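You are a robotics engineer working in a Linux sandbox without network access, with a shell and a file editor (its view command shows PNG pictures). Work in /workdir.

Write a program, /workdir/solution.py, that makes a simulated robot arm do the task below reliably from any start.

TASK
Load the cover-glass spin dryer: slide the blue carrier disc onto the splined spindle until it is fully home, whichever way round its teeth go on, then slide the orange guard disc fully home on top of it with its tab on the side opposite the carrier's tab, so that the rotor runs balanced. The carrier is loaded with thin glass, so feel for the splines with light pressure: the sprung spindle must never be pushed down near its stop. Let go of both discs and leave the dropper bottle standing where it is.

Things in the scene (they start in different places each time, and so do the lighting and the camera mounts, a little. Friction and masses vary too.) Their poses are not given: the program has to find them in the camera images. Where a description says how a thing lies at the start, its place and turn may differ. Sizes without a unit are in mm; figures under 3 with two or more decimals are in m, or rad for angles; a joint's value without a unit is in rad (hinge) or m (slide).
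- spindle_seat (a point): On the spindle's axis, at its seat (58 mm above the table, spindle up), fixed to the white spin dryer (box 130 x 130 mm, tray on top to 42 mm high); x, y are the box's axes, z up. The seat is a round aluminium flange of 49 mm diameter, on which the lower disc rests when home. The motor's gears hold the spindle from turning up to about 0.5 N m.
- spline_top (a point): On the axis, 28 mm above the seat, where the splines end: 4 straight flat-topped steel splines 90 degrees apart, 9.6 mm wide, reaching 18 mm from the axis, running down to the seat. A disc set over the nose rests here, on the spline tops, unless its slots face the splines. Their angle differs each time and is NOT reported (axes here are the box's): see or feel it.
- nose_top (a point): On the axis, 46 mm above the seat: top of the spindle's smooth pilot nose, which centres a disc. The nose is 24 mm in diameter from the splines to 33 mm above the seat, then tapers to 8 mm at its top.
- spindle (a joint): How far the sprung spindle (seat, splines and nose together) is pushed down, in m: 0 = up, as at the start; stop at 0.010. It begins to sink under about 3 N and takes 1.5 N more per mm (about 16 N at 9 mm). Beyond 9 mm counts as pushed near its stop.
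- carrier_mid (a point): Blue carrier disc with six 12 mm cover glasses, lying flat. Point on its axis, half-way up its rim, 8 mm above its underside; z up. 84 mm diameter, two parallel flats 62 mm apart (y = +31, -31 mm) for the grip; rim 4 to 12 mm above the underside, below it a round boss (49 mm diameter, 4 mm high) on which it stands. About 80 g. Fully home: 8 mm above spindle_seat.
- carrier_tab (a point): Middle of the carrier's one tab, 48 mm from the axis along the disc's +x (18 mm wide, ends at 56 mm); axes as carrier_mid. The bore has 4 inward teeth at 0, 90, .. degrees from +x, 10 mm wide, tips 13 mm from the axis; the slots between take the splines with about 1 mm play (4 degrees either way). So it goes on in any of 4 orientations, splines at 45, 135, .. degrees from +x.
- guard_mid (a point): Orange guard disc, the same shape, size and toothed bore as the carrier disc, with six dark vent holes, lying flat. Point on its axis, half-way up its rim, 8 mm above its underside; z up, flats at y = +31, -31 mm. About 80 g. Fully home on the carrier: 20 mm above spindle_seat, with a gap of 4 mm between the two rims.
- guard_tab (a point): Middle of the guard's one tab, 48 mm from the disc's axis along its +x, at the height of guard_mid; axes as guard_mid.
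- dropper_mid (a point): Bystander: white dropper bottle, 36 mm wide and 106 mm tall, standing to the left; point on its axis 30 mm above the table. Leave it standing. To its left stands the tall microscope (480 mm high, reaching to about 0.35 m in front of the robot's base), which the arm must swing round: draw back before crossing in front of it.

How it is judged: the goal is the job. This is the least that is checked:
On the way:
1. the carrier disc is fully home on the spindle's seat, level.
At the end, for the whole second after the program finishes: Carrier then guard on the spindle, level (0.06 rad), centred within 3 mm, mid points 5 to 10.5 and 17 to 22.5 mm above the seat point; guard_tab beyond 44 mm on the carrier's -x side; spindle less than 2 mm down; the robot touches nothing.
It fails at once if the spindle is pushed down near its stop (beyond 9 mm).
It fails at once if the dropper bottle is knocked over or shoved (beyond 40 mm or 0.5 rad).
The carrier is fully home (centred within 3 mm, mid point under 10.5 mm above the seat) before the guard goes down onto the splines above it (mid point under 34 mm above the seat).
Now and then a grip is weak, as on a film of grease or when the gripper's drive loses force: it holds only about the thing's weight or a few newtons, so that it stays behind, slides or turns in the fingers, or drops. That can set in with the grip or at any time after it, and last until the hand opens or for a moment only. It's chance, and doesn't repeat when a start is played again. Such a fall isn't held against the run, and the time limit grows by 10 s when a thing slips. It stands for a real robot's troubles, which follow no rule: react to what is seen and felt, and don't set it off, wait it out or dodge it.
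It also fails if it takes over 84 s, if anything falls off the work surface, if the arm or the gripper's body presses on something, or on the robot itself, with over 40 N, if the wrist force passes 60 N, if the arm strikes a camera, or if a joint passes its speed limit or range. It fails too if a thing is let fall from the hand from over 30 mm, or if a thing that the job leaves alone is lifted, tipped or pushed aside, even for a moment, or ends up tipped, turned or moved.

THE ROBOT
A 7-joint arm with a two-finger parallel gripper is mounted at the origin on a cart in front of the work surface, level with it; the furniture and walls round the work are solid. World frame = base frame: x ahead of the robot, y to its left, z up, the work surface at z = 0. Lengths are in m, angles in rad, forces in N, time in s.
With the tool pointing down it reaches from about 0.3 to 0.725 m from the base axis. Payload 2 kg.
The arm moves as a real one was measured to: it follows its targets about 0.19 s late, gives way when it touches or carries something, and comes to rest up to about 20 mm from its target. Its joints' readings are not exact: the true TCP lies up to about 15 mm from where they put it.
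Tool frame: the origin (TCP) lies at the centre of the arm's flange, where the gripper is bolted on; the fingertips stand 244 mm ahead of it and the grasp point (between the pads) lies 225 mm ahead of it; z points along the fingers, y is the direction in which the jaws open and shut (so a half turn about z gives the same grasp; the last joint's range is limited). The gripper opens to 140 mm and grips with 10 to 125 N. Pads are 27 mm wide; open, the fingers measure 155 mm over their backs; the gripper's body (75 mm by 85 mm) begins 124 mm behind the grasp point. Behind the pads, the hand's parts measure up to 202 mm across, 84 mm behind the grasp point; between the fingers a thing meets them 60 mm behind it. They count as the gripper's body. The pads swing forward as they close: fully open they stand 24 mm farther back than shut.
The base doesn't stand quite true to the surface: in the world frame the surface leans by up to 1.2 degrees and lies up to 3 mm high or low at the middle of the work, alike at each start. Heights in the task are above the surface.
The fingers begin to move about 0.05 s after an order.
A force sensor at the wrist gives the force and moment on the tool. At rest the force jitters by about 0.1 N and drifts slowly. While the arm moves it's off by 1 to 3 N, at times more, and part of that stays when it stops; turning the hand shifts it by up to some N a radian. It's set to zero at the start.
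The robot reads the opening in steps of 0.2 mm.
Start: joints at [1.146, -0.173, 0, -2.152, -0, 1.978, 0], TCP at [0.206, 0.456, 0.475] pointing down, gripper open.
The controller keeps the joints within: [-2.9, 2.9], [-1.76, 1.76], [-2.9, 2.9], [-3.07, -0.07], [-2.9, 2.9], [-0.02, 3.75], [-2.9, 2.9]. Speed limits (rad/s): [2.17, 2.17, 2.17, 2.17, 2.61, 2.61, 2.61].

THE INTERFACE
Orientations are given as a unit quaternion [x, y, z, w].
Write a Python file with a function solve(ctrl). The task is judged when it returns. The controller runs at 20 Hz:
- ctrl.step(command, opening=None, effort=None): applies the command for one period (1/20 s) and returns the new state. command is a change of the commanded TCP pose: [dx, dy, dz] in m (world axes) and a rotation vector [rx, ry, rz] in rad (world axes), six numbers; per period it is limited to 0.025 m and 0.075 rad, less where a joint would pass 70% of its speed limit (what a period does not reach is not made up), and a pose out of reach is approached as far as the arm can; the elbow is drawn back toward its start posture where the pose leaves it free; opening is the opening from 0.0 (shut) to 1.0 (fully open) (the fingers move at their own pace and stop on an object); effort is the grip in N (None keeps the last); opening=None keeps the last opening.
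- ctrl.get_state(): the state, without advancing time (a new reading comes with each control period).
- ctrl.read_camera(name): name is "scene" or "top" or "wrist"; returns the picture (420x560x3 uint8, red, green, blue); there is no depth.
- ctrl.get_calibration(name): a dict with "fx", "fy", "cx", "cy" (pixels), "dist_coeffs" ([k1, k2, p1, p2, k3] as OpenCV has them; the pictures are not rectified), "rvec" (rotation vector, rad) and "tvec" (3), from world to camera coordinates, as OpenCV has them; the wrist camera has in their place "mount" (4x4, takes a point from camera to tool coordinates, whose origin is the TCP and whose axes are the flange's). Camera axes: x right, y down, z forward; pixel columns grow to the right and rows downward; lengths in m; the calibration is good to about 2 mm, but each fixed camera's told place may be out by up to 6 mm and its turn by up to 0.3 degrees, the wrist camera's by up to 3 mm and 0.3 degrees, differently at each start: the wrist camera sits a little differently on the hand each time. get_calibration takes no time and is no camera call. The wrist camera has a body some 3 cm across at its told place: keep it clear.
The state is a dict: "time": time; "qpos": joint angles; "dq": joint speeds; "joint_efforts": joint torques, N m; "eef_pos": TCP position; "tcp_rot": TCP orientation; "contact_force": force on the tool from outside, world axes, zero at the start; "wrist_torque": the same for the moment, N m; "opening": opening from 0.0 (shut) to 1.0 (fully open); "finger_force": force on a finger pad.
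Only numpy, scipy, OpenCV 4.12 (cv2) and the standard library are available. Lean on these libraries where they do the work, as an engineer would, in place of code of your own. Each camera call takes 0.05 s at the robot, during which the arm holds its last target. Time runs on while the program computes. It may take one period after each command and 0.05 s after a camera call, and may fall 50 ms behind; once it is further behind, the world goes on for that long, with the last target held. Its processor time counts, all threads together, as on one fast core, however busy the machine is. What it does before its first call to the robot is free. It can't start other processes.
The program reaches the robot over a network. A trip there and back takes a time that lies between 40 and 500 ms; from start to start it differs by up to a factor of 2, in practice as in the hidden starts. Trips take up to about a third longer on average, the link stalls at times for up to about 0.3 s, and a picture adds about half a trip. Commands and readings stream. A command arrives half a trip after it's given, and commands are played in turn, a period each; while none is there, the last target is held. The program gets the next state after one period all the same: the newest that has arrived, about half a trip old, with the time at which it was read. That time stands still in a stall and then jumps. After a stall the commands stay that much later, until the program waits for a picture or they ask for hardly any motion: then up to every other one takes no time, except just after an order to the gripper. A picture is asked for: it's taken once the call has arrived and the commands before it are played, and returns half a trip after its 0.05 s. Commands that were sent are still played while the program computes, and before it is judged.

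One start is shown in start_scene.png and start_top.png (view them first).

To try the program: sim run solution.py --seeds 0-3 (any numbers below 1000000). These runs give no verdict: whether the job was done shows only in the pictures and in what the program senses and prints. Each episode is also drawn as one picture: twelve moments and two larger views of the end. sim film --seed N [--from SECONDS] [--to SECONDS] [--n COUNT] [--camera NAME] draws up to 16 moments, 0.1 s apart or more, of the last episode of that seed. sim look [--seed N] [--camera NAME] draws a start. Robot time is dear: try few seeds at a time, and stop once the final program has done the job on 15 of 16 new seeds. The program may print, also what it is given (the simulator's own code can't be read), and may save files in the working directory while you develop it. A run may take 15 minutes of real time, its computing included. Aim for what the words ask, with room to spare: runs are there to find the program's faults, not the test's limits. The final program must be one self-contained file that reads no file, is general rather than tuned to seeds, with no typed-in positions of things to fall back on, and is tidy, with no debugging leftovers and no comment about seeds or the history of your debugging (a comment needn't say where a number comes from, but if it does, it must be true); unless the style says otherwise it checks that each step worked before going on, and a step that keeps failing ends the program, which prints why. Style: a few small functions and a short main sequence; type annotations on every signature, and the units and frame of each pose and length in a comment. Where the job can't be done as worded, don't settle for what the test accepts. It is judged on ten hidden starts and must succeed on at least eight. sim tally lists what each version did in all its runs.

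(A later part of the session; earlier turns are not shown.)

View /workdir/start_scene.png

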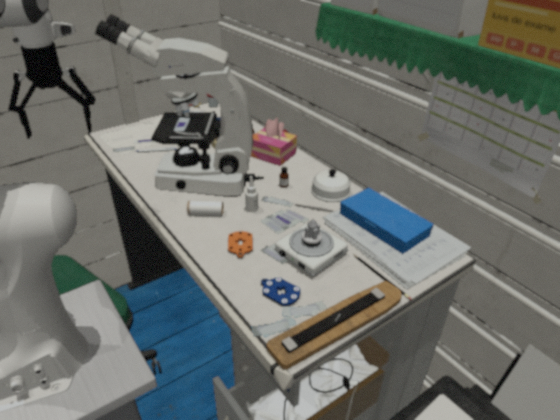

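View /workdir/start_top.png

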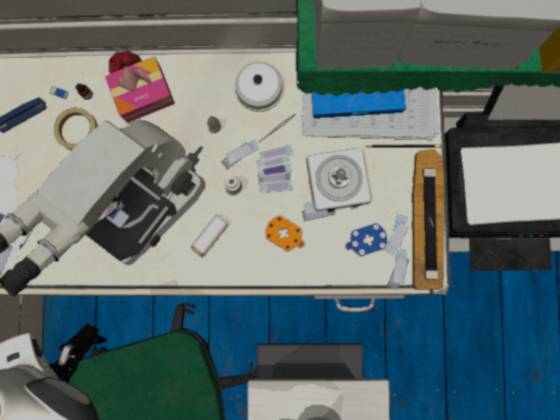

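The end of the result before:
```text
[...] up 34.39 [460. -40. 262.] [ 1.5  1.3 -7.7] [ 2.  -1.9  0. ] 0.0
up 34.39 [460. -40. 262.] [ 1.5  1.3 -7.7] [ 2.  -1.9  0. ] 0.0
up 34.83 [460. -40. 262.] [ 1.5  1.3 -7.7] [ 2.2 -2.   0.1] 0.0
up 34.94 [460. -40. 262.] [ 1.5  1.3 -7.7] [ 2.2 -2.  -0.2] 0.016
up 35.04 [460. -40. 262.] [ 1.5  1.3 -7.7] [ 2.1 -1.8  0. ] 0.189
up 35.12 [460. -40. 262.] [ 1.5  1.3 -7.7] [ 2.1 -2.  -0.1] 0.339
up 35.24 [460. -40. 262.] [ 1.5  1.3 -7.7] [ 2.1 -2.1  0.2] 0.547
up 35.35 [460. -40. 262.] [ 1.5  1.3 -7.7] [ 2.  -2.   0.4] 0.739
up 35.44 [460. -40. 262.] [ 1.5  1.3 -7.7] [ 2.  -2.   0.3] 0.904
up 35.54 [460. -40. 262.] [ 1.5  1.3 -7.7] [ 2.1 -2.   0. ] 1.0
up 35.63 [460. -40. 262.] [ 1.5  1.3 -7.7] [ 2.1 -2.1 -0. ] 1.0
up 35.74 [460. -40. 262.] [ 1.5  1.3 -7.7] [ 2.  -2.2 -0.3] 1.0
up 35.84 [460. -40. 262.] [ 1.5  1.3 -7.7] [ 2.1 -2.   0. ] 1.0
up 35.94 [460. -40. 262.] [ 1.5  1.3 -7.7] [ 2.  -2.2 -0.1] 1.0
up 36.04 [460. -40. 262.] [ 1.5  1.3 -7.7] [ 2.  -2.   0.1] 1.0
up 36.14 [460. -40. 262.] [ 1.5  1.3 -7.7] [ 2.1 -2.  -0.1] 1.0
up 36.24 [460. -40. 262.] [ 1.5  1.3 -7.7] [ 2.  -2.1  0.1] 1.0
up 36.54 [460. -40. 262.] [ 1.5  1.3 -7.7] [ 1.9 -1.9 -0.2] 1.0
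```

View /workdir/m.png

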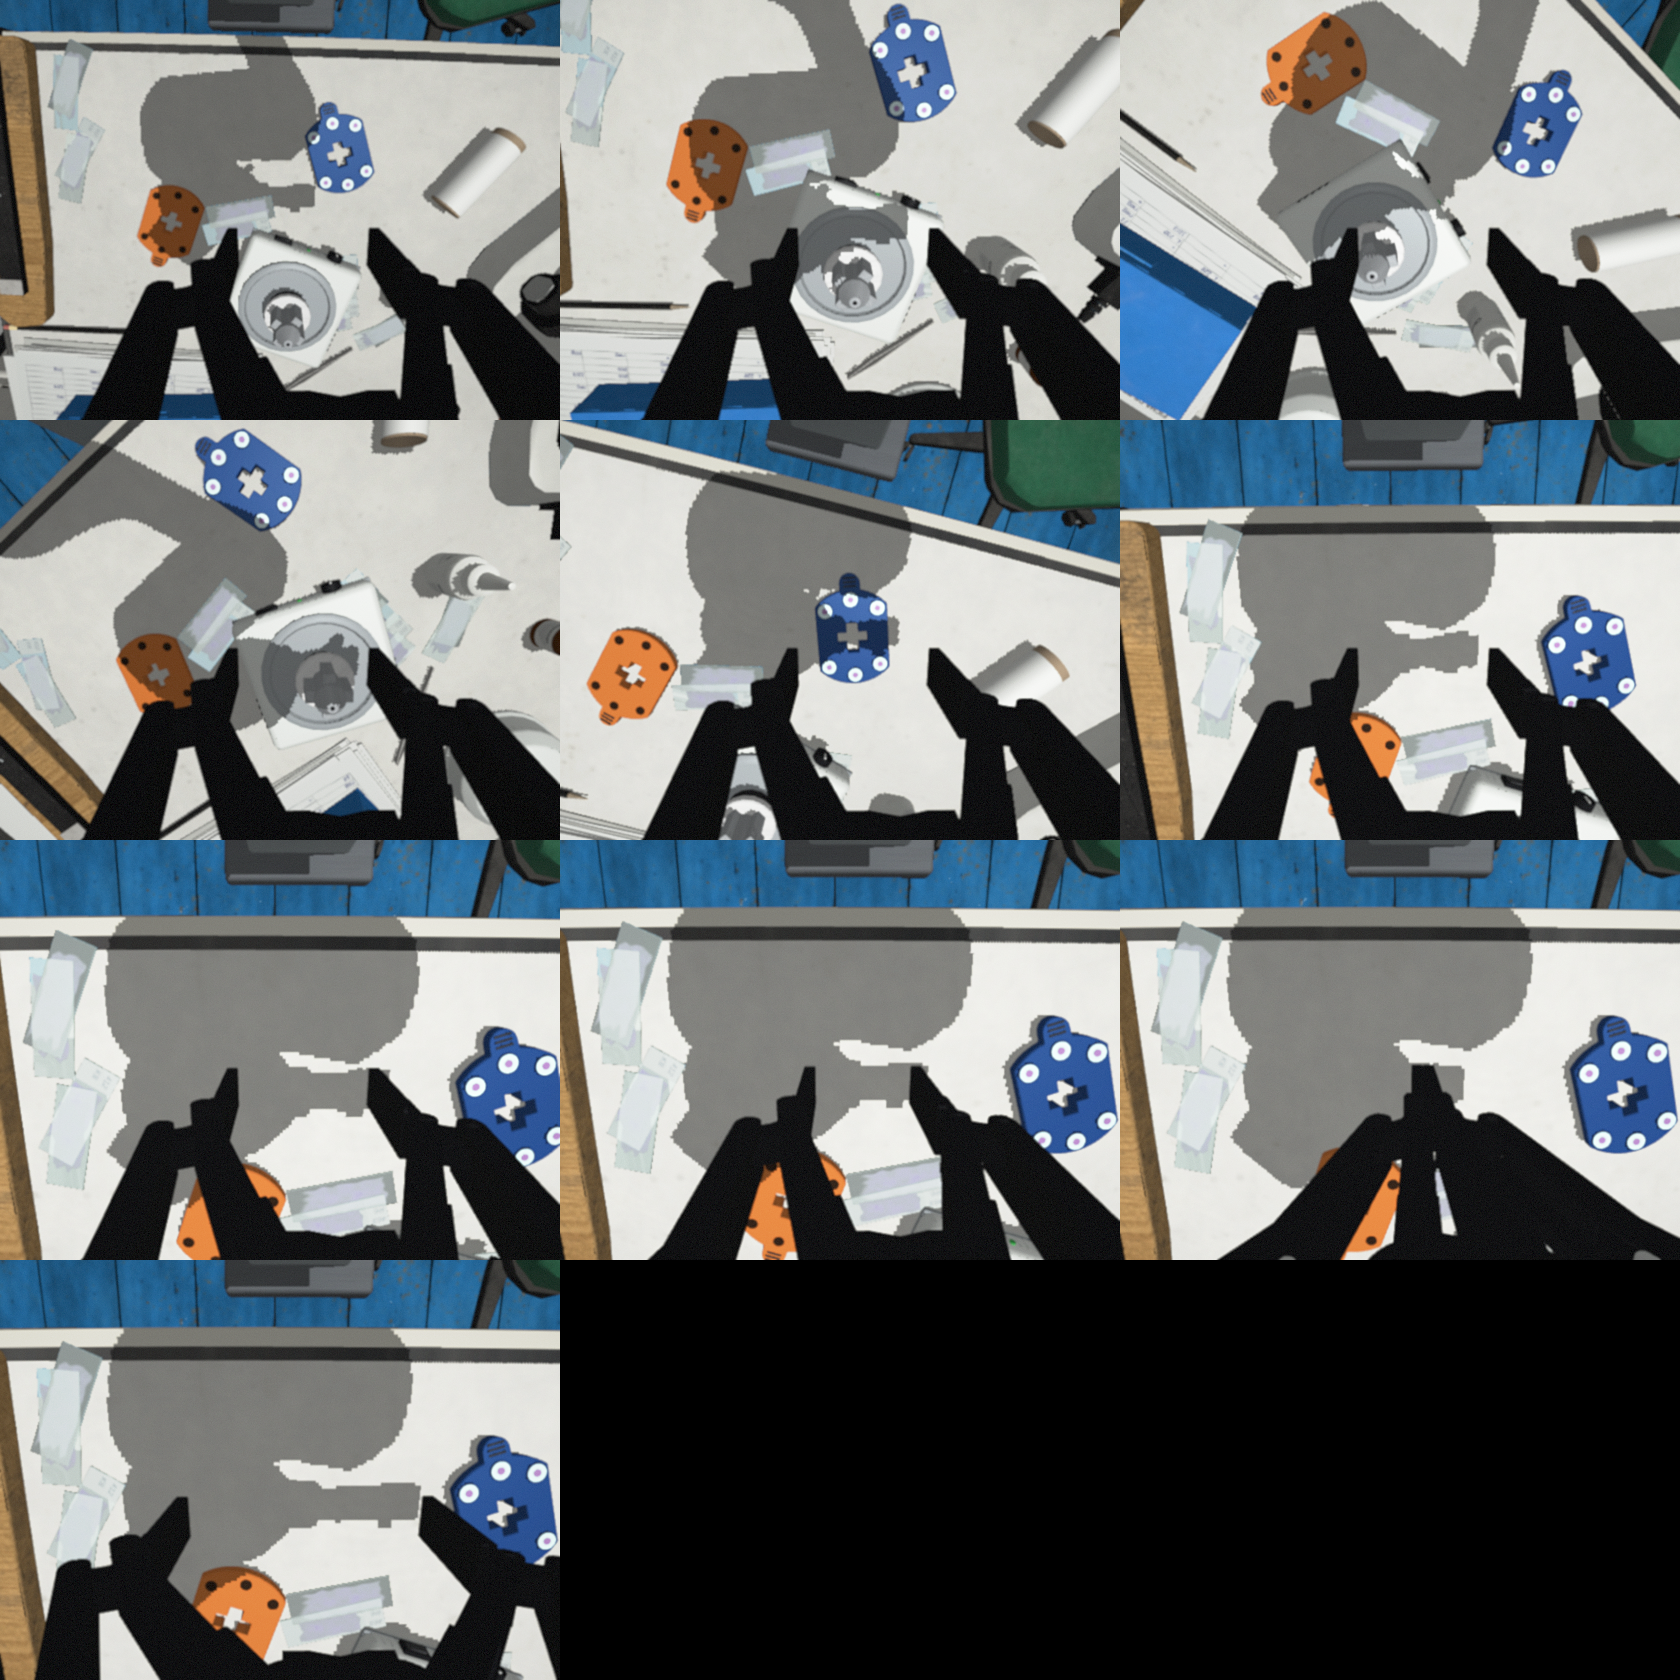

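```bash
cd /workdir; cat > k.py <<'E'
import pickle,cv2,numpy as np
from scipy.spatial.transform import Rotation as Ro
np.set_printoptions(precision=1,suppress=True,linewidth=200)
DH=[(0,.333,0),(0,0,-1),(0,.316,1),(.0825,0,1),(-.0825,.384,-1),(0,0,1),(.088,.107,1)]
def fk(q):
    T=np.eye(4);Z=[];O=[]
    for (a,d,al),t in zip(DH,q):
        ca,sa=(1,0) if al==0 else (0,al);c,s=np.cos(t),np.sin(t)
        T=T@np.array([[c,-s,0,a],[s*ca,c*ca,-sa,-d*sa],[s*sa,c*sa,ca,d*ca],[0,0,0,1]]);Z.append(T[:3,2]);O.append(T[:3,3])
    Z=np.array(Z);O=np.array(O);return T,np.r_[np.cross(Z,T[:3,3]-O).T,Z.T]
if __name__=='__main__':
  log,pics,*_=pickle.load(open('d1/a.pkl','rb'))
  q0=np.array([1.146,-0.173,0,-2.152,0,1.978,0]);qc=q0.copy()
  for i,(t,p,qq,s) in enumerate(log):
    for _ in range(3):
        T,J=fk(qc);e=np.r_[p-T[:3,3],(Ro.from_quat(qq)*Ro.from_matrix(T[:3,:3]).inv()).as_rotvec()];qc=qc+np.linalg.pinv(J)@e
    n=np.eye(7)-np.linalg.pinv(J)@J;qc=qc+n@(q0-qc)*.05
    T,J=fk(s['qpos'])
    if i%8==0: print(t,round(s['time'],1),(T[:3,3]-s['eef_pos'])*1e3,(qc-s['qpos'])*1e3,s['qpos'][[2,4]]*1e3,s['dq']*1e2,s['joint_efforts'].round(1))
  I=[cv2.resize(cv2.getRectSubPix(pics[k][1],(130,130),c),None,fx=5,fy=5,interpolation=cv2.INTER_CUBIC) for k,c in [(0,(287,310)),(1,(292,270)),(2,(255,245)),(3,(330,255)),(4,(292,210)),(4,(72,255))]]
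  cv2.imwrite('m.png',np.vstack([np.hstack(I[:3]),np.hstack(I[3:])])[...,::-1])
E
python3 k.py
```

View /workdir/m.png

```text
go 0.2 [-0. -0. -0.] [-0.5 -2.7 -0.4 -3.2 -0.1  0.5  0.6] [ 0. -0.] [ 0.5  0.2 -0.   0.2  0.3 -0.3  0. ] [ -0.1 -26.7  -0.4  24.1   0.6   2.6  -0.1]
go 0.6 [-0. -0. -0.] [ -37.5 -164.6  -25.8 -184.7  -10.8   28.9   33. ] [-3.6 -0. ] [  0.2  -5.6  -6.4 -14.1   0.1  -0.1  -0.2] [ -2.1 -29.6  -1.7  23.2   0.5   2.7   0.3]
go 1.0 [-0. -0. -0.] [ -78.4 -269.1  -35.7 -256.1  -48.6   25.7   52.1] [-45.6  -1.3] [-21.2 -63.  -12.9 -64.8  -3.9   0.6   5.7] [ -1.3 -23.7  -0.5  23.6  -0.4   3.1   0.5]
go 1.4 [-0. -0. -0.] [ -39.1 -125.8  -14.7 -103.6  -39.2    8.1   38. ] [-92.6 -36.4] [-23.7 -52.8  -8.  -47.6  -7.7  -0.    0.1] [ -0.6 -13.2   0.8  24.2  -0.2   2.7   0.5]
go 1.8 [-0.  0. -0.] [-123.6  -53.9  -81.6  -43.1  -83.6    7.2   67.8] [-101.7  -50.9] [-22.9  -7.   -4.6  -7.6  -7.4   0.1   9.3] [ -2.7 -10.2  -1.1  23.8  -0.4   2.7   0.5]
go 2.2 [-0. -0. -0.] [-141.4   29.9 -129.    12.9  -99.6   47.3   93. ] [-183.6 -116. ] [-64.8  -0.3 -29.   -2.3 -18.9   5.6   5.8] [-1.3 -9.2  1.4 23.6 -0.3  3.1  0.5]
go 2.6 [-0.  0. -0.] [ 17.1  68.6 -89.6  55.3 -68.8  19.6  90.6] [-278.5 -164. ] [-43.2  21.9 -12.9   8.1  -1.8  16.4   5. ] [-0.2 -8.2  3.6 25.4 -0.2  3.2  0.5]
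go 3.0 [-0.  0. -0.] [ 119.3  162.8 -119.   147.4  -28.3   25.3   73.2] [-288.7 -164.4] [-3.2 20.   0.7 14.5  0.1  9.4  2.2] [ -1.4 -10.1   4.2  25.6   1.2   3.3   0.5]
go 3.4 [ 0.  0. -0.] [ 181.4  240.9 -189.   234.5   25.2   -2.4   41.1] [-282.9 -120.1] [-6.9 62.8  1.1 53.6 17.6  8.3  0.3] [ -1.5 -15.7   3.3  25.1   1.3   3.2   0.3]
go 3.8 [ 0.  0. -0.] [ 226.4  101.5 -229.4  117.6   12.6  -20.8   22.4] [-270.7  -52.5] [-9.3 50.5  5.3 47.5 13.1  0.2  0.1] [ -1.6 -25.5   1.9  24.7   1.2   2.8   0.2]
go 4.2 [ 0. -0. -0.] [ 269.2    3.3 -265.5   26.2   -9.7  -20.8   23. ] [-241.8  -30.9] [-8.1  1.6  8.1  2.4  0.5 -0.3 -0.4] [ -1.7 -29.    1.   25.2   1.3   2.4   0.2]
go 4.6 [ 0. -0. -0.] [ 304.     2.8 -299.6   24.6  -12.3  -20.8   23.3] [-212.6  -28.7] [-7.  -0.2  7.2  0.3  0.2  0.  -0. ] [ -1.6 -28.8   1.   25.2   1.3   2.4   0.2]
go 5.2 [ 0. -0. -0.] [ 336.9   37.6 -337.7   43.6    5.1   -9.     7.1] [-182.2  -26.7] [-2.6 -0.2  2.3 -0.3  0.   0.3 -0. ] [ -1.7 -28.8   1.   25.2   1.3   2.4   0.1]
go 5.6 [ 0. -0. -0.] [ 333.4  176.4 -358.5  127.   104.4   26.7  -78. ] [-166.   -15.7] [-6.1 32.4  4.  20.3  5.  11.2 -0.1] [ -1.7 -28.5   0.7  24.8   1.2   3.2  -0.3]
go 6.0 [-0. -0. -0.] [ 320.6  125.9 -352.5  100.1  145.9   -5.1 -115.7] [-148.4    6.6] [-7.8 41.5  4.8 31.6  4.6  7.3 -4. ] [ -1.7 -36.3   0.   24.8   1.2   3.2  -0.5]
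go 6.4 [-0. -0. -0.] [ 334.4   38.5 -360.8   27.4  136.4  -12.7 -107.6] [-130.1   12.6] [-4.2  2.1  4.6  3.7 -0.1 -0.  -0.2] [ -1.7 -38.9  -0.2  24.7   1.1   3.   -0.5]
go 6.8 [-0. -0. -0.] [ 343.6   37.3 -370.2   23.   134.2  -12.5 -106.1] [-114.3   12.6] [-3.4  0.   3.6  0.1 -0.1  0.4  0. ] [ -1.8 -38.6  -0.   24.6   1.    2.9  -0.5]
small 7.4 [-0. -0. -0.] [ 353.2   42.9 -381.2   31.   135.6  -15.  -107.1] [-98.4  12.6] [-0.5  0.1  1.  -0.4 -0.1  0.1  0.2] [ -1.8 -38.7   0.1  24.6   0.8   2.9  -0.5]
small 7.8 [-0. -0. -0.] [ 359.2   42.5 -387.1   27.8  134.6  -14.9 -106.4] [-89.5  12.6] [-2.4  0.   2.3  0.  -0.1  0.1  0.2] [ -1.8 -38.2   0.2  24.6   0.7   2.8  -0.5]
small 8.2 [-0. -0. -0.] [ 364.4   48.3 -393.8   35.8  136.6  -17.5 -107.8] [-80.   12.6] [-2.   0.6  2.3  0.9  0.3 -0.3 -0.1] [ -1.8 -38.1   0.2  24.8   0.6   2.9  -0.4]
small 8.6 [-0. -0. -0.] [ 370.9   43.1 -400.1   29.2  136.   -17.5 -107.4] [-72.1  12.6] [-1.9  0.5  1.9  0.5 -0.3  0.3  0.1] [ -1.8 -38.5   0.3  24.7   0.5   2.7  -0.4]
small 9.0 [-0. -0. -0.] [ 378.6   36.6 -406.8   20.6  133.   -14.7 -105.3] [-65.4  12.6] [-1.6 -0.1  1.7 -0.2 -0.2  0.1  0.1] [ -1.8 -38.6   0.4  24.3   0.4   2.8  -0.4]
small 9.4 [-0. -0. -0.] [ 384.1   36.6 -412.7   20.6  132.9  -14.7 -105.3] [-59.2  12.6] [-1.4  0.2  1.4 -0.2  0.   0.1  0. ] [ -1.8 -38.6   0.4  24.3   0.3   2.8  -0.4]
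small 9.8 [-0. -0. -0.] [ 390.7   30.5 -418.1   12.5  130.1  -12.1 -103.4] [-54.7  12.6] [-1.1  0.2  1.1 -0.2  0.4  0.1  0.3] [ -1.8 -38.8   0.4  23.8   0.2   2.7  -0.4]
small 10.2 [-0. -0. -0.] [ 394.9   30.5 -422.8   12.5  130.2  -12.1 -103.4] [-50.3  12.6] [-1.2  0.1  1.1 -0.1  0.4 -0.   0.1] [ -1.8 -38.8   0.4  23.8   0.2   2.7  -0.4]
small 10.6 [-0. -0. -0.] [ 400.2   30.9 -426.1   13.2  130.1  -12.3 -100.1] [-46.   12.6] [ 0.  -0.1  1.9 -0.1  0.1 -0.1 -0.2] [ -1.7 -38.8   0.5  23.9   0.2   2.7  -0.2]
small 11.0 [-0.  0. -0.] [ 401.6   30.9 -429.7   13.2  130.2  -12.3 -100.1] [-42.5  12.6] [-1.  -0.2  0.5  0.2 -0.3  0.4 -0.2] [ -1.8 -38.9   0.5  23.9   0.1   2.7  -0.3]
small 11.4 [-0.  0. -0.] [ 405.7   31.4 -432.4   13.9  130.1  -12.5  -96.7] [-38.7  12.6] [-0.3 -0.1  1.2 -0.1 -0.2  0.1 -0.3] [ -1.9 -38.8   0.5  23.9   0.1   2.7  -0.1]
small 11.8 [-0.  0. -0.] [ 402.3   30.6 -436.8   12.5  130.4  -12.1 -103.5] [-36.7  12.6] [-0.7  0.4  0.1  0.1  0.   0.2  0.3] [ -1.8 -38.8   0.6  23.9   0.1   2.7  -0.2]
small 12.2 [-0.  0. -0.] [ 409.1   30.6 -437.5   12.5  130.4  -12.1 -103.5] [-36.   12.6] [-1.6 -0.4  0.1  0.1 -0.1  0.2 -0.1] [ -1.5 -38.8   0.8  23.9   0.    2.7  -0.4]
small 12.6 [-0.  0. -0.] [ 410.5   28.  -439.    14.6  128.7  -16.5 -102.4] [-35.2  12.6] [-0.1 -0.   0.3 -0.2  0.2 -0.   0.1] [ -1.8 -38.8   0.5  23.9   0.    2.8  -0.3]
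small 13.0 [-0.  0. -0.] [ 411.9   28.  -440.5   14.6  128.7  -16.5 -102.5] [-33.9  12.6] [-0.5  0.   0.5  0.2 -0.   0.1 -0.2] [ -1.8 -39.4   0.6  24.3   0.    2.7  -0.3]
small 13.4 [-0.  0. -0.] [ 412.7   30.6 -441.2   12.5  130.5  -12.1 -103.6] [-32.5  12.6] [-0.6  0.   0.1  0.4  0.4 -0.  -0. ] [ -1.8 -39.4   0.6  24.3   0.    2.7  -0.4]
small 13.8 [-0.  0. -0.] [ 413.7   30.6 -442.2   12.5  130.4  -12.1 -103.6] [-31.5  12.6] [-0.4  0.3  0.1  0.5  0.   0.   0.1] [ -1.8 -38.8   0.6  23.9   0.    2.7  -0.3]
dry 14.2 [-0.  0. -0.] [ 407.    29.6 -435.    12.5  127.6  -11.8 -174.5] [-30.5  12.6] [-0.2 -0.1  0.2 -0.1  0.1 -0.   0. ] [ -1.8 -38.8   0.6  23.9  -0.1   2.7  -0.4]
dry 14.6 [-0.  0. -0.] [ 381.7   24.9 -408.8   12.1  113.9  -10.5 -401.7] [-15.9  12.6] [ -7.4  -0.1   7.2  -0.2  -0.    0.1 -81.6] [ -2.  -38.8   0.5  23.8  -0.3   2.7  -0.5]
dry 15.0 [-0.  0. -0.] [ 391.1   22.4 -416.9   11.9  108.7   -9.8 -260.4] [16.4  9.8] [ -6.2   0.    6.3  -0.3  -0.8  -0.  -83. ] [ -1.8 -38.7   0.9  23.8  -0.4   2.7  -0.4]
dry 15.4 [-0.  0. -0.] [ 401.4   22.6 -427.6   12.   110.7   -9.9 -107.1] [25.3  8.4] [-0.3 -0.3  0.   0.1  0.4 -0.2 -5.7] [ -1.6 -38.8   1.   23.9  -0.4   2.7  -0.5]
dry 16.0 [-0.  0. -0.] [ 402.8   22.7 -429.1   12.   111.2   -9.9  -97.7] [25.3  8.4] [-0.  -0.2  0.1  0.4 -0.   0.  -0. ] [ -1.3 -38.8   0.6  23.8  -0.3   2.7  -0.5]
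dry 16.4 [-0.  0. -0.] [ 424.8   25.2 -452.6   12.1  119.   -10.6  106.2] [25.3  8.4] [-0.2 -0.1 -0.1  0.1 -0.   0.1 20.3] [ -1.4 -38.7  -0.6  23.8   0.2   2.7   0.7]
dry 16.8 [-0.  0. -0.] [ 464.5   30.4 -489.8   12.5  134.3  -12.1  299.4] [17.2  8.4] [ 4.8 -0.2 -6.3 -0.  -0.   0.1 85.7] [  0.5 -38.8  -0.4  23.8   0.4   2.7   0.5]
dry 17.2 [-0.  0. -0.] [ 474.8   36.8 -502.3   13.   151.2  -13.9  313.1] [-18.4   8.4] [  9.8  -0.1  -9.6  -0.1   0.2  -0.2 114.5] [  0.2 -38.8  -0.8  23.9   0.8   2.7   0.5]
dry 17.6 [-0. -0. -0.] [ 471.3   41.4 -499.8   13.4  162.4  -15.2  163. ] [-51.6   8.3] [ 5.8  0.1 -6.1  0.  -0.2 -0.2 91.7] [  0.2 -38.8  -1.   23.8   1.    2.7   0.4]
dry 18.0 [-0. -0. -0.] [ 460.3   41.6 -488.4   13.4  162.8  -15.2  -55.6] [-64.1   8.4] [-0.2 -0.   0.2  0.2  0.1 -0.2 23.9] [  0.  -38.8  -1.2  23.8   1.1   2.7   0.5]
dry 18.4 [-0. -0. -0.] [ 459.    41.3 -487.    13.4  162.3  -15.2  -80.9] [-64.1   8.4] [ 0.1  0.   0.1  0.2 -0.2 -0.3  1.4] [ -0.4 -38.8  -0.8  23.8   1.    2.7   0.5]
dry 19.1 [-0. -0. -0.] [ 467.7    1.1 -476.8  -41.1  137.1    7.4 -155.4] [-64.    8.4] [-0.2 -0.2 -0.1 -0.1 -0.   0.5  0.1] [ -0.3 -38.9   0.5  23.2   0.7   2.6   0. ]
dry 19.5 [-0. -0. -0.] [ 495.1 -109.9 -469.9 -166.5   56.8   59.8 -278.8] [-40.8   8.3] [ -0.1 -16.6  10.1 -30.9   0.2  11.6 -61.9] [ -0.6 -41.3   0.7  22.4   0.1   3.2  -0.5]
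dry 19.9 [-0.  0. -0.] [ 522.7 -129.4 -484.8 -163.8  -24.5   58.6 -224.5] [3.9 8.4] [  0.8 -31.6  10.9 -45.7   0.4  14.2 -80.5] [  0.  -35.9   0.5  22.   -0.    3.1  -0.5]
dry 20.3 [-0.  0. -0.] [ 515.8  -79.  -496.6  -80.5  -60.3   31.8  -68.4] [28.3  8.4] [  7.  -21.3   2.9 -29.8   0.1   8.6 -50. ] [ -0.2 -31.4   0.2  21.8   0.2   3.2  -0.5]
dry 20.7 [-0.  0. -0.] [ 502.4  -34.5 -498.7  -22.4  -60.3   15.1   21.6] [30.5  8.4] [ 0.2 -1.2  0.1 -1.2 -0.1  0.6 -3.3] [  0.1 -29.7   0.1  21.4   0.1   3.2  -0.5]
dry 21.3 [-0.  0. -0.] [ 501.3  -34.1 -499.1  -22.3  -60.4   14.6   24.8] [30.5  8.4] [ 0.3  0.2 -0.   0.2  0.3 -0.2  0.1] [  0.3 -29.8  -0.2  21.3   0.    3.1  -0.5]
dry 21.7 [-0.  0. -0.] [ 469.6  -37.  -525.4  -51.   -67.4   41.1   22.3] [26.3  8.3] [-0.3 -0.3 -7.2 -5.5  0.4  5.9  0.2] [ -1.7 -29.5  -1.8  20.9  -0.    3.1  -0.4]
dry 22.1 [-0.  0. -0.] [ 439.1  -24.2 -531.1  -51.8  -67.4   54.9   10.4] [-26.6   8.4] [-14.9   0.  -14.2 -13.3  -0.   14.1  -5. ] [ -1.8 -28.7  -1.   20.7  -0.3   3.1  -0.6]
dry 22.5 [-0.  0. -0.] [ 447.1    7.  -537.8  -28.8  -47.2   58.1   -1.1] [-71.6   8.3] [-5.  -0.  -2.9 -3.5  0.2  3.3 -1.6] [  0.1 -27.8   0.7  20.7  -0.4   3.2  -0.5]
dry 22.9 [-0.  0. -0.] [ 476.1   10.7 -522.1   -9.1  -38.9   34.8   -4.1] [-98.1   8.3] [-15.2   5.7  -8.2  -3.8  -0.1   9.7  -6.2] [ -1.1 -26.4  -0.3  20.   -0.4   3.2  -0.6]
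dry 23.3 [-0.  0. -0.] [ 505.    -4.2 -512.7   -4.9  -38.9   17.5    4.4] [-107.     8.3] [-0.   0.3 -0.2 -0.2  0.1  0.   0. ] [ -1.4 -26.9   0.1  19.8  -0.3   3.2  -0.5]
touch 24.0 [-0.  0. -0.] [ 512.7    6.8 -518.4   -7.2  -28.7   28.5   -3. ] [-101.     8.4] [-1.2 -0.3  1.   0.1 -0.3 -0.1  0.1] [ -1.7 -26.7   0.7  19.7  -0.3   3.2  -0.5]
touch 24.4 [-0.  0. -0.] [ 519.6   22.1 -523.7   -9.    -7.    41.3  -18.8] [-94.6   8.4] [-0.9  1.5  0.5 -0.4 -0.4  1.5 -0.5] [ -1.7 -26.9   0.7  19.6  -0.2   3.2  -0.5]
touch 24.8 [-0.  0. -0.] [ 526.7   32.3 -528.7   -8.7   16.6   45.8  -35.8] [-86.9   8.4] [-2.5  4.9  2.2 -1.6 -0.1  5.6 -0.2] [ -1.6 -27.    0.7  19.3  -0.2   3.2  -0.5]
touch 25.2 [-0.  0. -0.] [ 533.5   36.4 -532.8   -7.9   42.    44.9  -54. ] [-78.1   8.3] [-1.7  4.9  2.  -0.6  0.1  5.5 -0.4] [ -1.7 -27.4   0.6  18.9  -0.1   3.2  -0.5]
touch 25.6 [-0.  0. -0.] [ 537.5   41.8 -533.5   -6.9   68.9   44.6  -73. ] [-70.6   8.4] [-1.5  4.6  1.5 -0.7 -0.1  5.6  0.3] [ -1.6 -27.7   0.6  18.7  -0.    3.2  -0.5]
touch 26.0 [-0.  0. -0.] [ 539.1   46.2 -531.2   -5.7   97.1   42.8  -92.9] [-63.8   8.3] [-1.5  5.1  2.  -0.5  0.   5.9  0. ] [ -1.7 -28.    0.6  18.3   0.    3.2  -0.5]
touch 26.4 [-0.  0. -0.] [ 537.6   50.6 -525.5   -4.3  126.2   41.1 -113.5] [-57.9   8.4] [-1.3  5.1  1.6 -0.4 -0.1  5.9  0.1] [ -1.6 -28.4   0.6  18.    0.    3.2  -0.5]
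touch 26.8 [-0.  0. -0.] [ 533.5   62.1 -516.7   -3.2  155.7   46.4 -131.5] [-52.7   8.4] [-0.9 -0.1  1.  -0.2  0.4 -0.1 -0.1] [ -1.7 -27.1   0.6  17.    0.1   3.3  -0.4]
touch 27.2 [-0.  0. -0.] [ 526.9   86.4 -504.7   -1.1  185.2   63.1 -149. ] [-48.4   8.4] [-1.   0.1  1.1 -0.1  0.3  0.6 -0.8] [ -1.7 -25.1   0.5  16.    0.2   3.5  -0.3]
touch 27.6 [-0.  0. -0.] [ 527.8   86.  -505.6   -0.1  183.9   60.7 -143.7] [-44.4   8.4] [-1.   0.2  0.8  0.3 -0.1  0.  -1.1] [ -1.8 -23.1   0.5  15.1   0.2   3.7  -0.3]
touch 28.0 [-0.  0. -0.] [ 528.9   85.8 -506.6   -0.1  183.    60.6 -142.3] [-41.4   8.4] [-0.7 -0.3  0.5 -0.  -0.1  0.3 -0.2] [ -1.7 -23.1   0.5  15.    0.2   3.7  -0.2]
up 28.9 [-0.  0. -0.] [ 532.6   83.7 -510.6   -0.2  180.    59.1 -140. ] [-37.3   8.4] [-0.  -0.1  0.  -0.2  0.   0.3 -0.2] [ -1.7 -23.1   0.5  15.    0.1   3.7  -0.2]
up 29.3 [-0.  0. -0.] [ 540.4   62.9 -522.7   -1.   154.3   42.9 -121.5] [-35.8   8.4] [-0.7  0.   0.5  0.1  0.1 -0.  -0.3] [ -1.8 -24.    0.5  15.5   0.1   3.6  -0.2]
up 29.7 [-0.  0. -0.] [ 551.7   29.3 -540.4   -1.2  113.6   15.6  -92.4] [-34.4   8.4] [-0.1 -0.   0.2 -0.2  0.1 -0.1  0.1] [ -1.8 -26.4   0.6  16.7   0.    3.3  -0.2]
up 30.1 [-0.  0. -0.] [ 561.4   -5.1 -555.8    0.1   73.3  -13.9  -63.5] [-33.3   8.4] [-0.5 -0.2  0.4 -0.1  0.  -0.1 -0.2] [ -1.7 -29.5   0.6  18.4   0.    2.8  -0.3]
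up 30.5 [-0.  0. -0.] [ 567.6  -28.9 -565.4    2.    46.2  -35.5  -44.2] [-32.5   8.4] [-0.3 -1.2 -0.1 -0.3 -0.1 -0.1 -0.1] [ -1.7 -31.1   0.6  19.3  -0.    2.5  -0.2]
up 30.9 [ 0.  0. -0.] [ 571.6  -20.5 -570.1    2.5   41.   -40.1  -40.4] [-31.5   8.4] [ 0.  -3.7  0.2 -0.3 -0.1 -0.1  0.3] [ -1.7 -30.4   0.6  19.1   0.    1.8  -0.2]
up 31.3 [ 0.  0. -0.] [ 574.9  -13.4 -573.3    2.5   41.2  -37.2  -40.5] [-30.2   8.4] [-0.2  0.2  0.3 -0.   0.  -0.3 -0.1] [ -1.6 -30.3   0.7  19.2   0.    1.8  -0.3]
up 31.7 [ 0.  0. -0.] [ 577.1  -13.4 -575.5    2.5   41.3  -37.   -40.6] [-29.2   8.4] [-0.2  0.2 -0.2 -0.2 -0.2 -0.1 -0.1] [ -1.7 -30.4   0.7  19.2   0.    1.8  -0.2]
up 32.1 [ 0.  0. -0.] [ 578.6  -13.4 -577.     2.5   41.4  -37.   -40.7] [-28.5   8.4] [ 0.2 -0.   0.2 -0.1 -0.1  0.1 -0.2] [ -1.7 -30.4   0.7  19.2   0.    1.9  -0.2]
up 32.5 [ 0.  0. -0.] [ 579.9  -13.4 -578.2    2.5   41.5  -37.   -40.7] [-27.8   8.4] [-0.3 -0.2  0.1  0.   0.1  0.  -0.1] [ -1.7 -30.4   0.6  19.2  -0.    1.8  -0.2]
up 33.1 [ 0.  0. -0.] [ 581.   -13.3 -579.3    2.5   41.5  -37.   -40.7] [-27.1   8.3] [ 0.  -0.1 -0.3 -0.2  0.5 -0.3  0.4] [ -1.7 -30.3   0.7  19.2  -0.    1.8  -0.2]
up 33.5 [ 0.  0. -0.] [ 581.5  -13.4 -579.9    2.5   41.5  -36.9  -40.8] [-26.8   8.4] [-0.3  0.1  0.1  0.1  0.2 -0.2  0.1] [ -1.7 -30.4   0.7  19.2  -0.    1.8  -0.2]
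up 33.9 [ 0.  0. -0.] [ 582.1  -13.3 -580.5    2.5   41.5  -36.9  -40.8] [-26.4   8.4] [-0.3  0.1  0.4 -0.2  0.2  0.  -0.2] [ -1.6 -30.4   0.7  19.3   0.    1.8  -0.3]
up 34.3 [ 0.  0. -0.] [ 582.6  -13.3 -580.9    2.5   41.5  -37.   -40.8] [-26.    8.4] [ 0.1 -0.2  0.1 -0.3  0.1  0.1 -0.1] [ -1.7 -30.4   0.7  19.2  -0.    1.8  -0.2]
up 34.9 [ 0.  0. -0.] [ 583.   -13.3 -581.4    2.5   41.6  -36.9  -40.8] [-25.6   8.4] [-0.2 -0.1  0.1  0.1  0.2 -0.1  0. ] [ -1.6 -30.4   0.7  19.2  -0.    1.8  -0.2]
up 35.4 [ 0.  0. -0.] [ 583.3  -13.3 -581.6    2.5   41.6  -36.9  -40.8] [-25.4   8.4] [ 0.1 -0.  -0.2 -0.1 -0.1  0.1 -0.2] [ -1.6 -30.4   0.7  19.2  -0.    1.8  -0.2]
up 35.7 [ 0.  0. -0.] [ 583.5  -13.3 -581.9    2.5   41.6  -36.9  -40.8] [-25.2   8.3] [ 0.2  0.  -0.   0.3 -0.  -0.2 -0.1] [ -1.7 -30.4   0.6  19.3  -0.    1.8  -0.2]
up 36.1 [ 0.  0. -0.] [ 583.7  -13.3 -582.1    2.5   41.6  -36.9  -40.8] [-25.    8.4] [ 0.1  0.1  0.1 -0.3 -0.1  0.2  0.3] [ -1.7 -30.3   0.7  19.2  -0.    1.8  -0.2]
```

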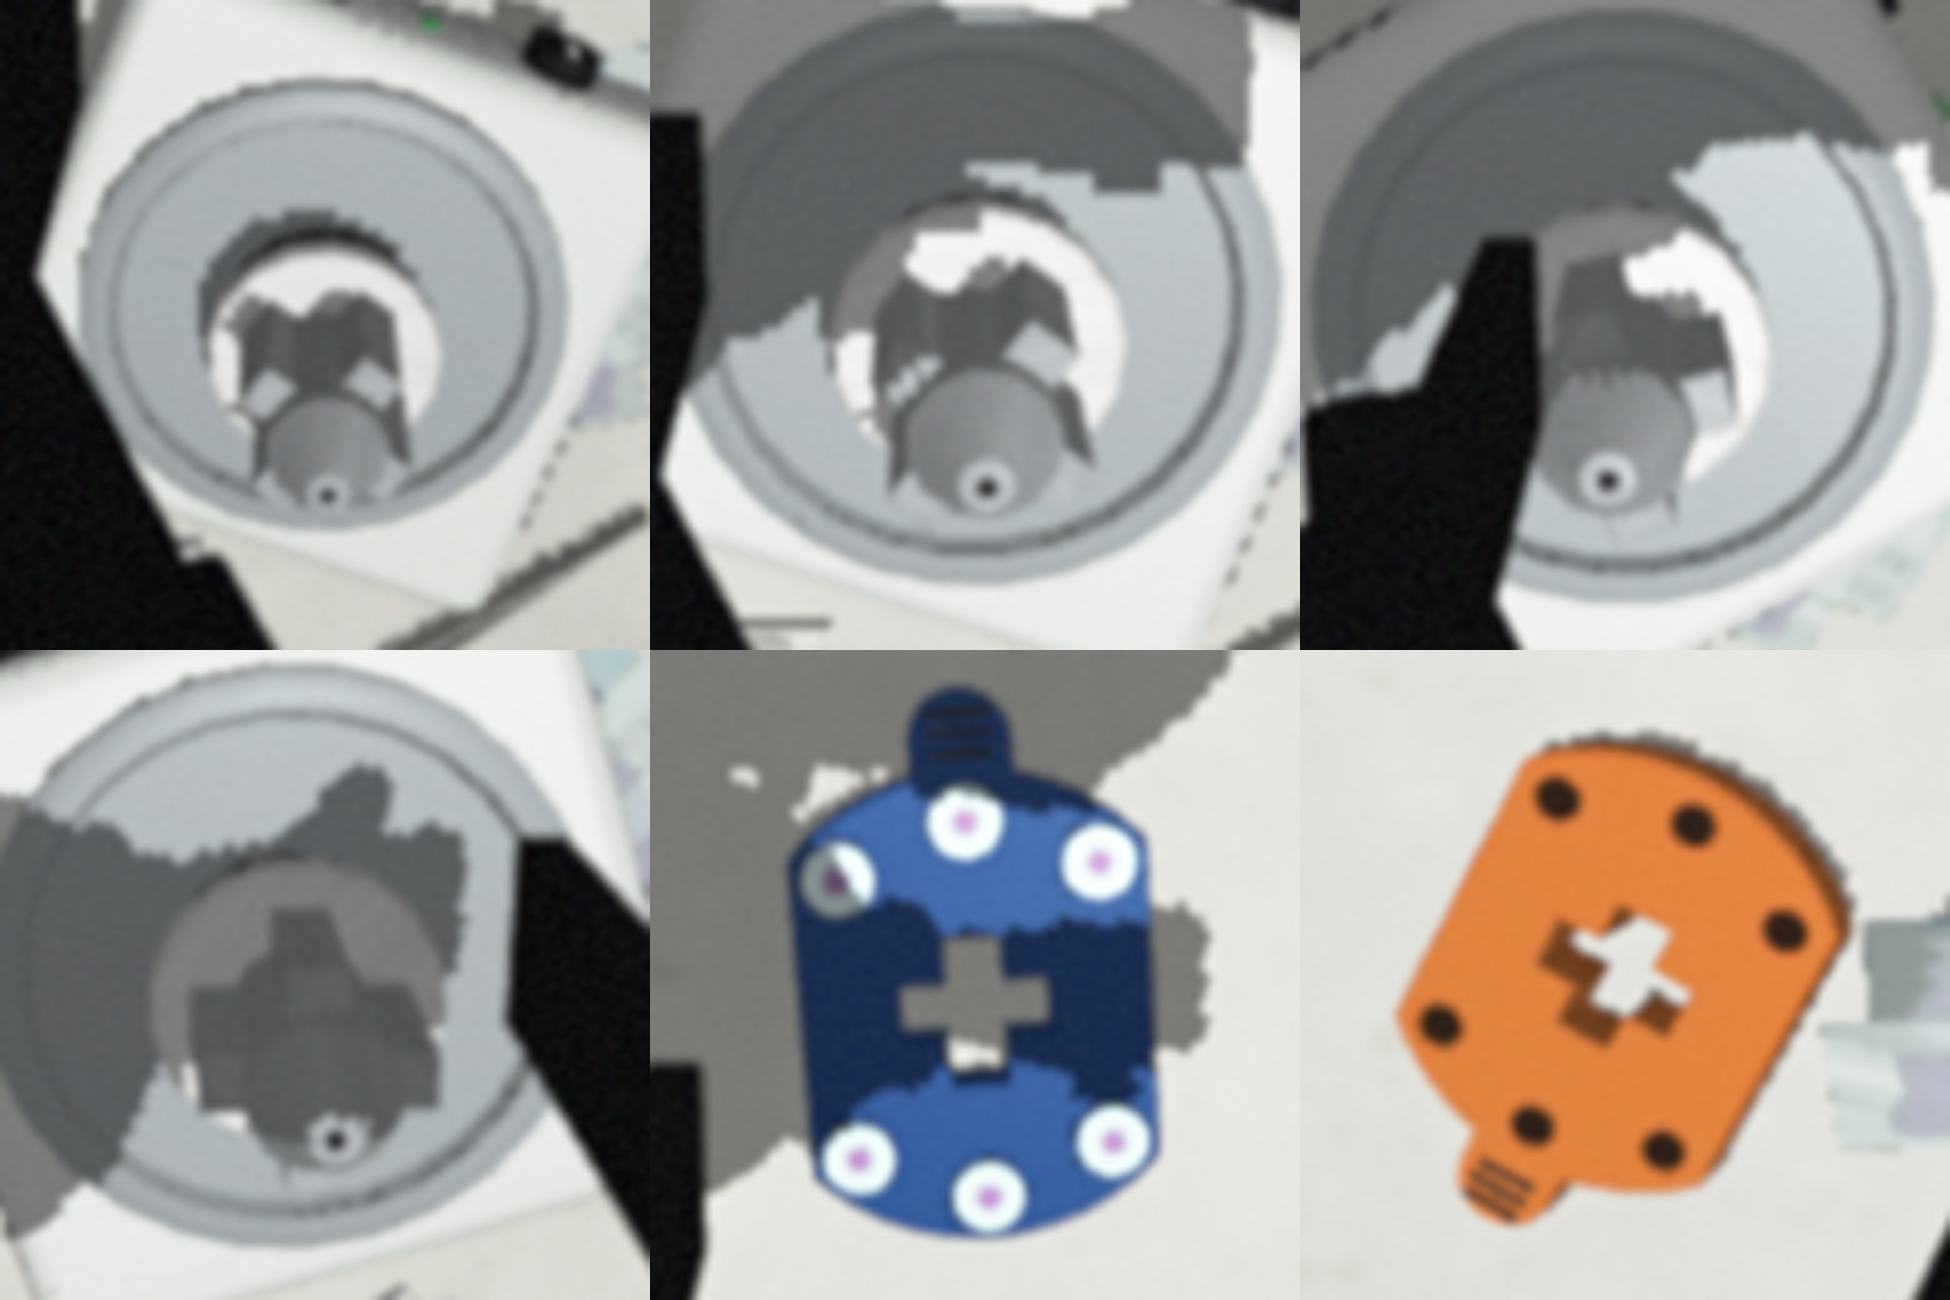

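```bash
cd /workdir; cat > fit.py <<'E'
from k import *
from scipy.optimize import least_squares
log,pics,*_=pickle.load(open('d1/a.pkl','rb'))
log=[l for l in log if l[3]['time']<26.5]
q0=np.array([1.146,-0.173,0,-2.152,0,1.978,0])
ts=np.array([l[3]['time'] for l in log]);Q=np.array([l[3]['qpos'] for l in log])
# nominal time of each command
tn=ts.copy()
for i in range(1,len(tn)):
    if ts[i]-tn[i-1]<.04: tn[i]=tn[i-1]+.05
def ik(g):
    qc=q0.copy();o=[]
    for t,p,qq,s in log:
        T,J=fk(qc);n=np.eye(7)-np.linalg.pinv(J)@J;qc=qc-n[:,2]*qc[2]*g
        for _ in range(2):
            T,J=fk(qc);e=np.r_[p-T[:3,3],(Ro.from_quat(qq)*Ro.from_matrix(T[:3,:3]).inv()).as_rotvec()];qc=qc+np.linalg.pinv(J)@e
        o.append(qc)
    return np.array(o)
Js=np.array([fk(q)[1] for q in Q])
KQ=np.array([40,30,50,25,35,25,10.])
for g in (.03,.04,.05,.06): print(g,np.abs(ik(g)-Q)[100:].mean(0)*1e3)
QC=ik(.05)
dq=np.array([l[3]['dq'] for l in log]);tau=np.array([l[3]['joint_efforts'] for l in log])
K=np.diag(KQ)+np.einsum('nij,i,nik->njk',Js,np.array([400,400,400,15,15,15.]),Js)
tt=np.einsum('njk,nk->nj',K,QC-Q)
np.set_printoptions(precision=2)
for i in range(8,len(log)):
    if np.abs(QC[i]-QC[i-12]).max()<.012 and i%5==0: print(log[i][0],round(ts[i],1),tt[i],tau[i])
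E
python3 fit.py
```

```text
0.03 [18.9 21.9 18.4 27.6 11.4 18.3 65.9]
0.04 [28.5 21.6 26.  27.6 10.2 18.3 63.3]
0.05 [37.5 21.6 35.6 27.5 10.  18.3 61.9]
0.06 [43.1 21.5 41.5 27.5 10.2 18.3 61.1]
small 8.1 [-2.18  0.24  2.31  2.09 -0.16  0.22 -0.35] [ -1.8  -38.21   0.21  24.62   0.62   2.85  -0.44]
small 8.4 [-2.1   0.23  2.25  1.83 -0.21  0.15 -0.35] [ -1.78 -38.22   0.26  24.54   0.57   2.79  -0.43]
small 8.6 [-2.02  0.07  2.19  1.7  -0.25  0.12 -0.34] [ -1.8  -38.45   0.29  24.67   0.49   2.74  -0.42]
small 8.9 [-1.93 -0.13  2.14  1.27 -0.3   0.09 -0.33] [ -1.78 -38.42   0.33  24.64   0.41   2.75  -0.41]
small 9.1 [-1.91 -0.14  2.05  1.27 -0.33  0.09 -0.32] [ -1.82 -38.64   0.35  24.25   0.36   2.73  -0.41]
small 9.4 [-1.88 -0.15  1.96  1.28 -0.37  0.09 -0.31] [ -1.79 -38.64   0.39  24.26   0.32   2.77  -0.42]
small 9.6 [-1.78 -0.34  1.94  0.87 -0.39  0.07 -0.3 ] [ -1.8  -38.61   0.4   24.25   0.28   2.78  -0.39]
small 9.9 [-1.77 -0.35  1.89  0.88 -0.42  0.07 -0.3 ] [ -1.81 -38.82   0.42  23.81   0.25   2.75  -0.37]
small 10.1 [-1.76 -0.35  1.8   0.88 -0.44  0.07 -0.29] [ -1.81 -38.87   0.47  23.87   0.22   2.74  -0.38]
small 10.4 [-1.15 -0.34  2.28  0.92 -0.45  0.07 -0.26] [ -1.79 -38.85   0.47  23.81   0.2    2.74  -0.36]
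small 10.6 [-1.33 -0.35  2.    0.93 -0.47  0.08 -0.24] [ -1.7  -38.83   0.5   23.91   0.18   2.7   -0.24]
small 10.9 [-1.71 -0.35  1.56  0.93 -0.48  0.08 -0.2 ] [ -1.92 -38.84   0.46  23.89   0.16   2.74  -0.27]
small 11.1 [-1.04 -0.34  2.13  0.97 -0.48  0.08 -0.17] [ -1.77 -38.85   0.57  23.91   0.13   2.74  -0.27]
small 11.4 [-1.2  -0.34  1.85  0.97 -0.49  0.08 -0.15] [ -1.75 -38.83   0.56  23.92   0.13   2.74  -0.15]
small 11.6 [-1.57 -0.35  1.43  0.98 -0.5   0.08 -0.12] [ -1.87 -38.82   0.52  23.9    0.09   2.76  -0.19]
small 11.9 [-2.62 -0.38  0.42  0.9  -0.54  0.08 -0.19] [ -1.78 -38.86   0.57  23.93   0.1    2.76  -0.18]
small 12.1 [-1.96 -0.39  0.96  0.91 -0.55  0.08 -0.24] [ -1.71 -38.85   0.52  23.87   0.03   2.75  -0.35]
small 12.4 [-1.28 -0.39  1.53  0.91 -0.56  0.08 -0.29] [ -1.65 -38.87   0.67  23.87   0.04   2.73  -0.36]
small 12.6 [-1.43 -0.94  1.38  1.32 -0.56  0.04 -0.28] [ -1.83 -38.84   0.54  23.85   0.05   2.77  -0.34]
small 12.9 [-1.43 -0.94  1.36  1.32 -0.57  0.04 -0.28] [ -1.79 -39.39   0.56  24.27   0.01   2.68  -0.3 ]
small 13.1 [-1.4  -0.94  1.35  1.32 -0.58  0.04 -0.28] [ -1.81 -39.4    0.58  24.3    0.02   2.7   -0.32]
small 13.4 [-1.4  -0.39  1.33  0.91 -0.58  0.08 -0.27] [ -1.81 -39.39   0.62  24.29  -0.01   2.68  -0.31]
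small 13.6 [-1.37 -0.39  1.31  0.91 -0.59  0.08 -0.27] [ -1.8  -38.84   0.6   23.88   0.03   2.74  -0.31]
small 13.9 [-1.36 -0.39  1.29  0.91 -0.59  0.08 -0.27] [ -1.74 -38.83   0.63  23.88  -0.02   2.74  -0.34]
dry 20.8 [ 0.73 -1.88  0.49 -0.24 -0.46  0.57 -0.5 ] [  0.2  -29.72   0.01  21.27   0.1    3.14  -0.54]
dry 21.3 [ 0.67 -1.84  0.13 -0.3  -0.46  0.56 -0.47] [  0.25 -29.75  -0.23  21.27   0.03   3.13  -0.51]
```

```bash
cd /workdir; cat > fit2.py <<'E'
exec(open('fit.py').read().split('for g in')[0])
QC=ik(.025)
KX=np.array([400,400,400,15,15,15.]);DX=np.array([37,37,37,2,2,2.]);DQ=np.array([4,6,5,5,3,2,1.])
K=np.diag(KQ)+np.einsum('nij,i,nik->njk',Js,KX,Js);D=np.diag(DQ)+np.einsum('nij,i,nik->njk',Js,DX,Js)
def sim(x):
    f,b,lag,dl,ds=x[:7],x[7:14],x[14],x[15],x[16];q=Q[0].copy();t_=Q[0].copy();v=np.zeros(7);out=[];h=.025
    tg=np.arange(0,ts[-1]+.1,h);C=np.array([np.interp(tg-dl,tn,QC[:,j]) for j in range(7)]).T;idx=np.clip(np.searchsorted(ts,tg),0,len(ts)-1)
    for c,i in zip(C,idx):
        t_+=(c-t_)*h/(lag+h);A=D[i]*ds+h*K[i];r=K[i]@(t_-q)+b
        for _ in range(3):
            for j in range(7):
                u=r[j]-A[j]@v+A[j,j]*v[j];v[j]=(max(u-f[j],0)+min(u+f[j],0))/A[j,j]
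        q=q+h*v;out.append(q)
    out=np.array(out);q=np.array([np.interp(ts,tg,out[:,j]) for j in range(7)]).T
    e=np.einsum('nij,nj->ni',Js,q-Q);e[:,3:]*=.25
    return e[60:].ravel()*1e3
r=least_squares(sim,[.9,1,.7,.8,.6,.65,.48]+[.01]*7+[.1,.1,1],loss='soft_l1',max_nfev=15,diff_step=1e-2,x_scale=[.1]*14+[.02,.02,.1])
np.set_printoptions(precision=2);print(r.x,np.median(np.abs(r.fun.reshape(-1,6)),0))
E
time python3 fit2.py
cat >> g.py <<'E'
E
python3 - <<'E'
import cv2,numpy as np
a=cv2.resize(cv2.imread('/workdir/pics/look_26.png')[100:300,30:250],None,fx=4,fy=4,interpolation=cv2.INTER_CUBIC)
b=cv2.resize(cv2.imread('/workdir/pics/look_27.png')[10:210,90:310],None,fx=4,fy=4,interpolation=cv2.INTER_CUBIC)
cv2.imwrite('/workdir/m.png',np.hstack([a,b]))
E
```

View /workdir/m.png

```text
[ 0.74  1.07  0.67  0.91  0.93  0.53  0.78  0.22  1.05 -0.04 -0.81 -0.09  0.13 -0.27 -0.01  0.2   1.09] [0.08 0.29 0.73 0.59 0.54 0.54]
/workdir/fit2.py:9: RuntimeWarning: overflow encountered in matmul
  t_+=(c-t_)*h/(lag+h);A=D[i]*ds+h*K[i];r=K[i]@(t_-q)+b
/workdir/fit2.py:9: RuntimeWarning: invalid value encountered in matmul
  t_+=(c-t_)*h/(lag+h);A=D[i]*ds+h*K[i];r=K[i]@(t_-q)+b
/workdir/fit2.py:9: RuntimeWarning: overflow encountered in add
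  t_+=(c-t_)*h/(lag+h);A=D[i]*ds+h*K[i];r=K[i]@(t_-q)+b
/workdir/fit2.py:9: RuntimeWarning: overflow encountered in divide
  t_+=(c-t_)*h/(lag+h);A=D[i]*ds+h*K[i];r=K[i]@(t_-q)+b
scipy/optimize/_lsq/least_squares.py:235: RuntimeWarning: overflow encountered in square
  z = (f / f_scale) ** 2
/workdir/fit2.py:9: RuntimeWarning: invalid value encountered in add
  t_+=(c-t_)*h/(lag+h);A=D[i]*ds+h*K[i];r=K[i]@(t_-q)+b

real	0m8.514s
user	0m10.858s
sys	0m0.067s
```

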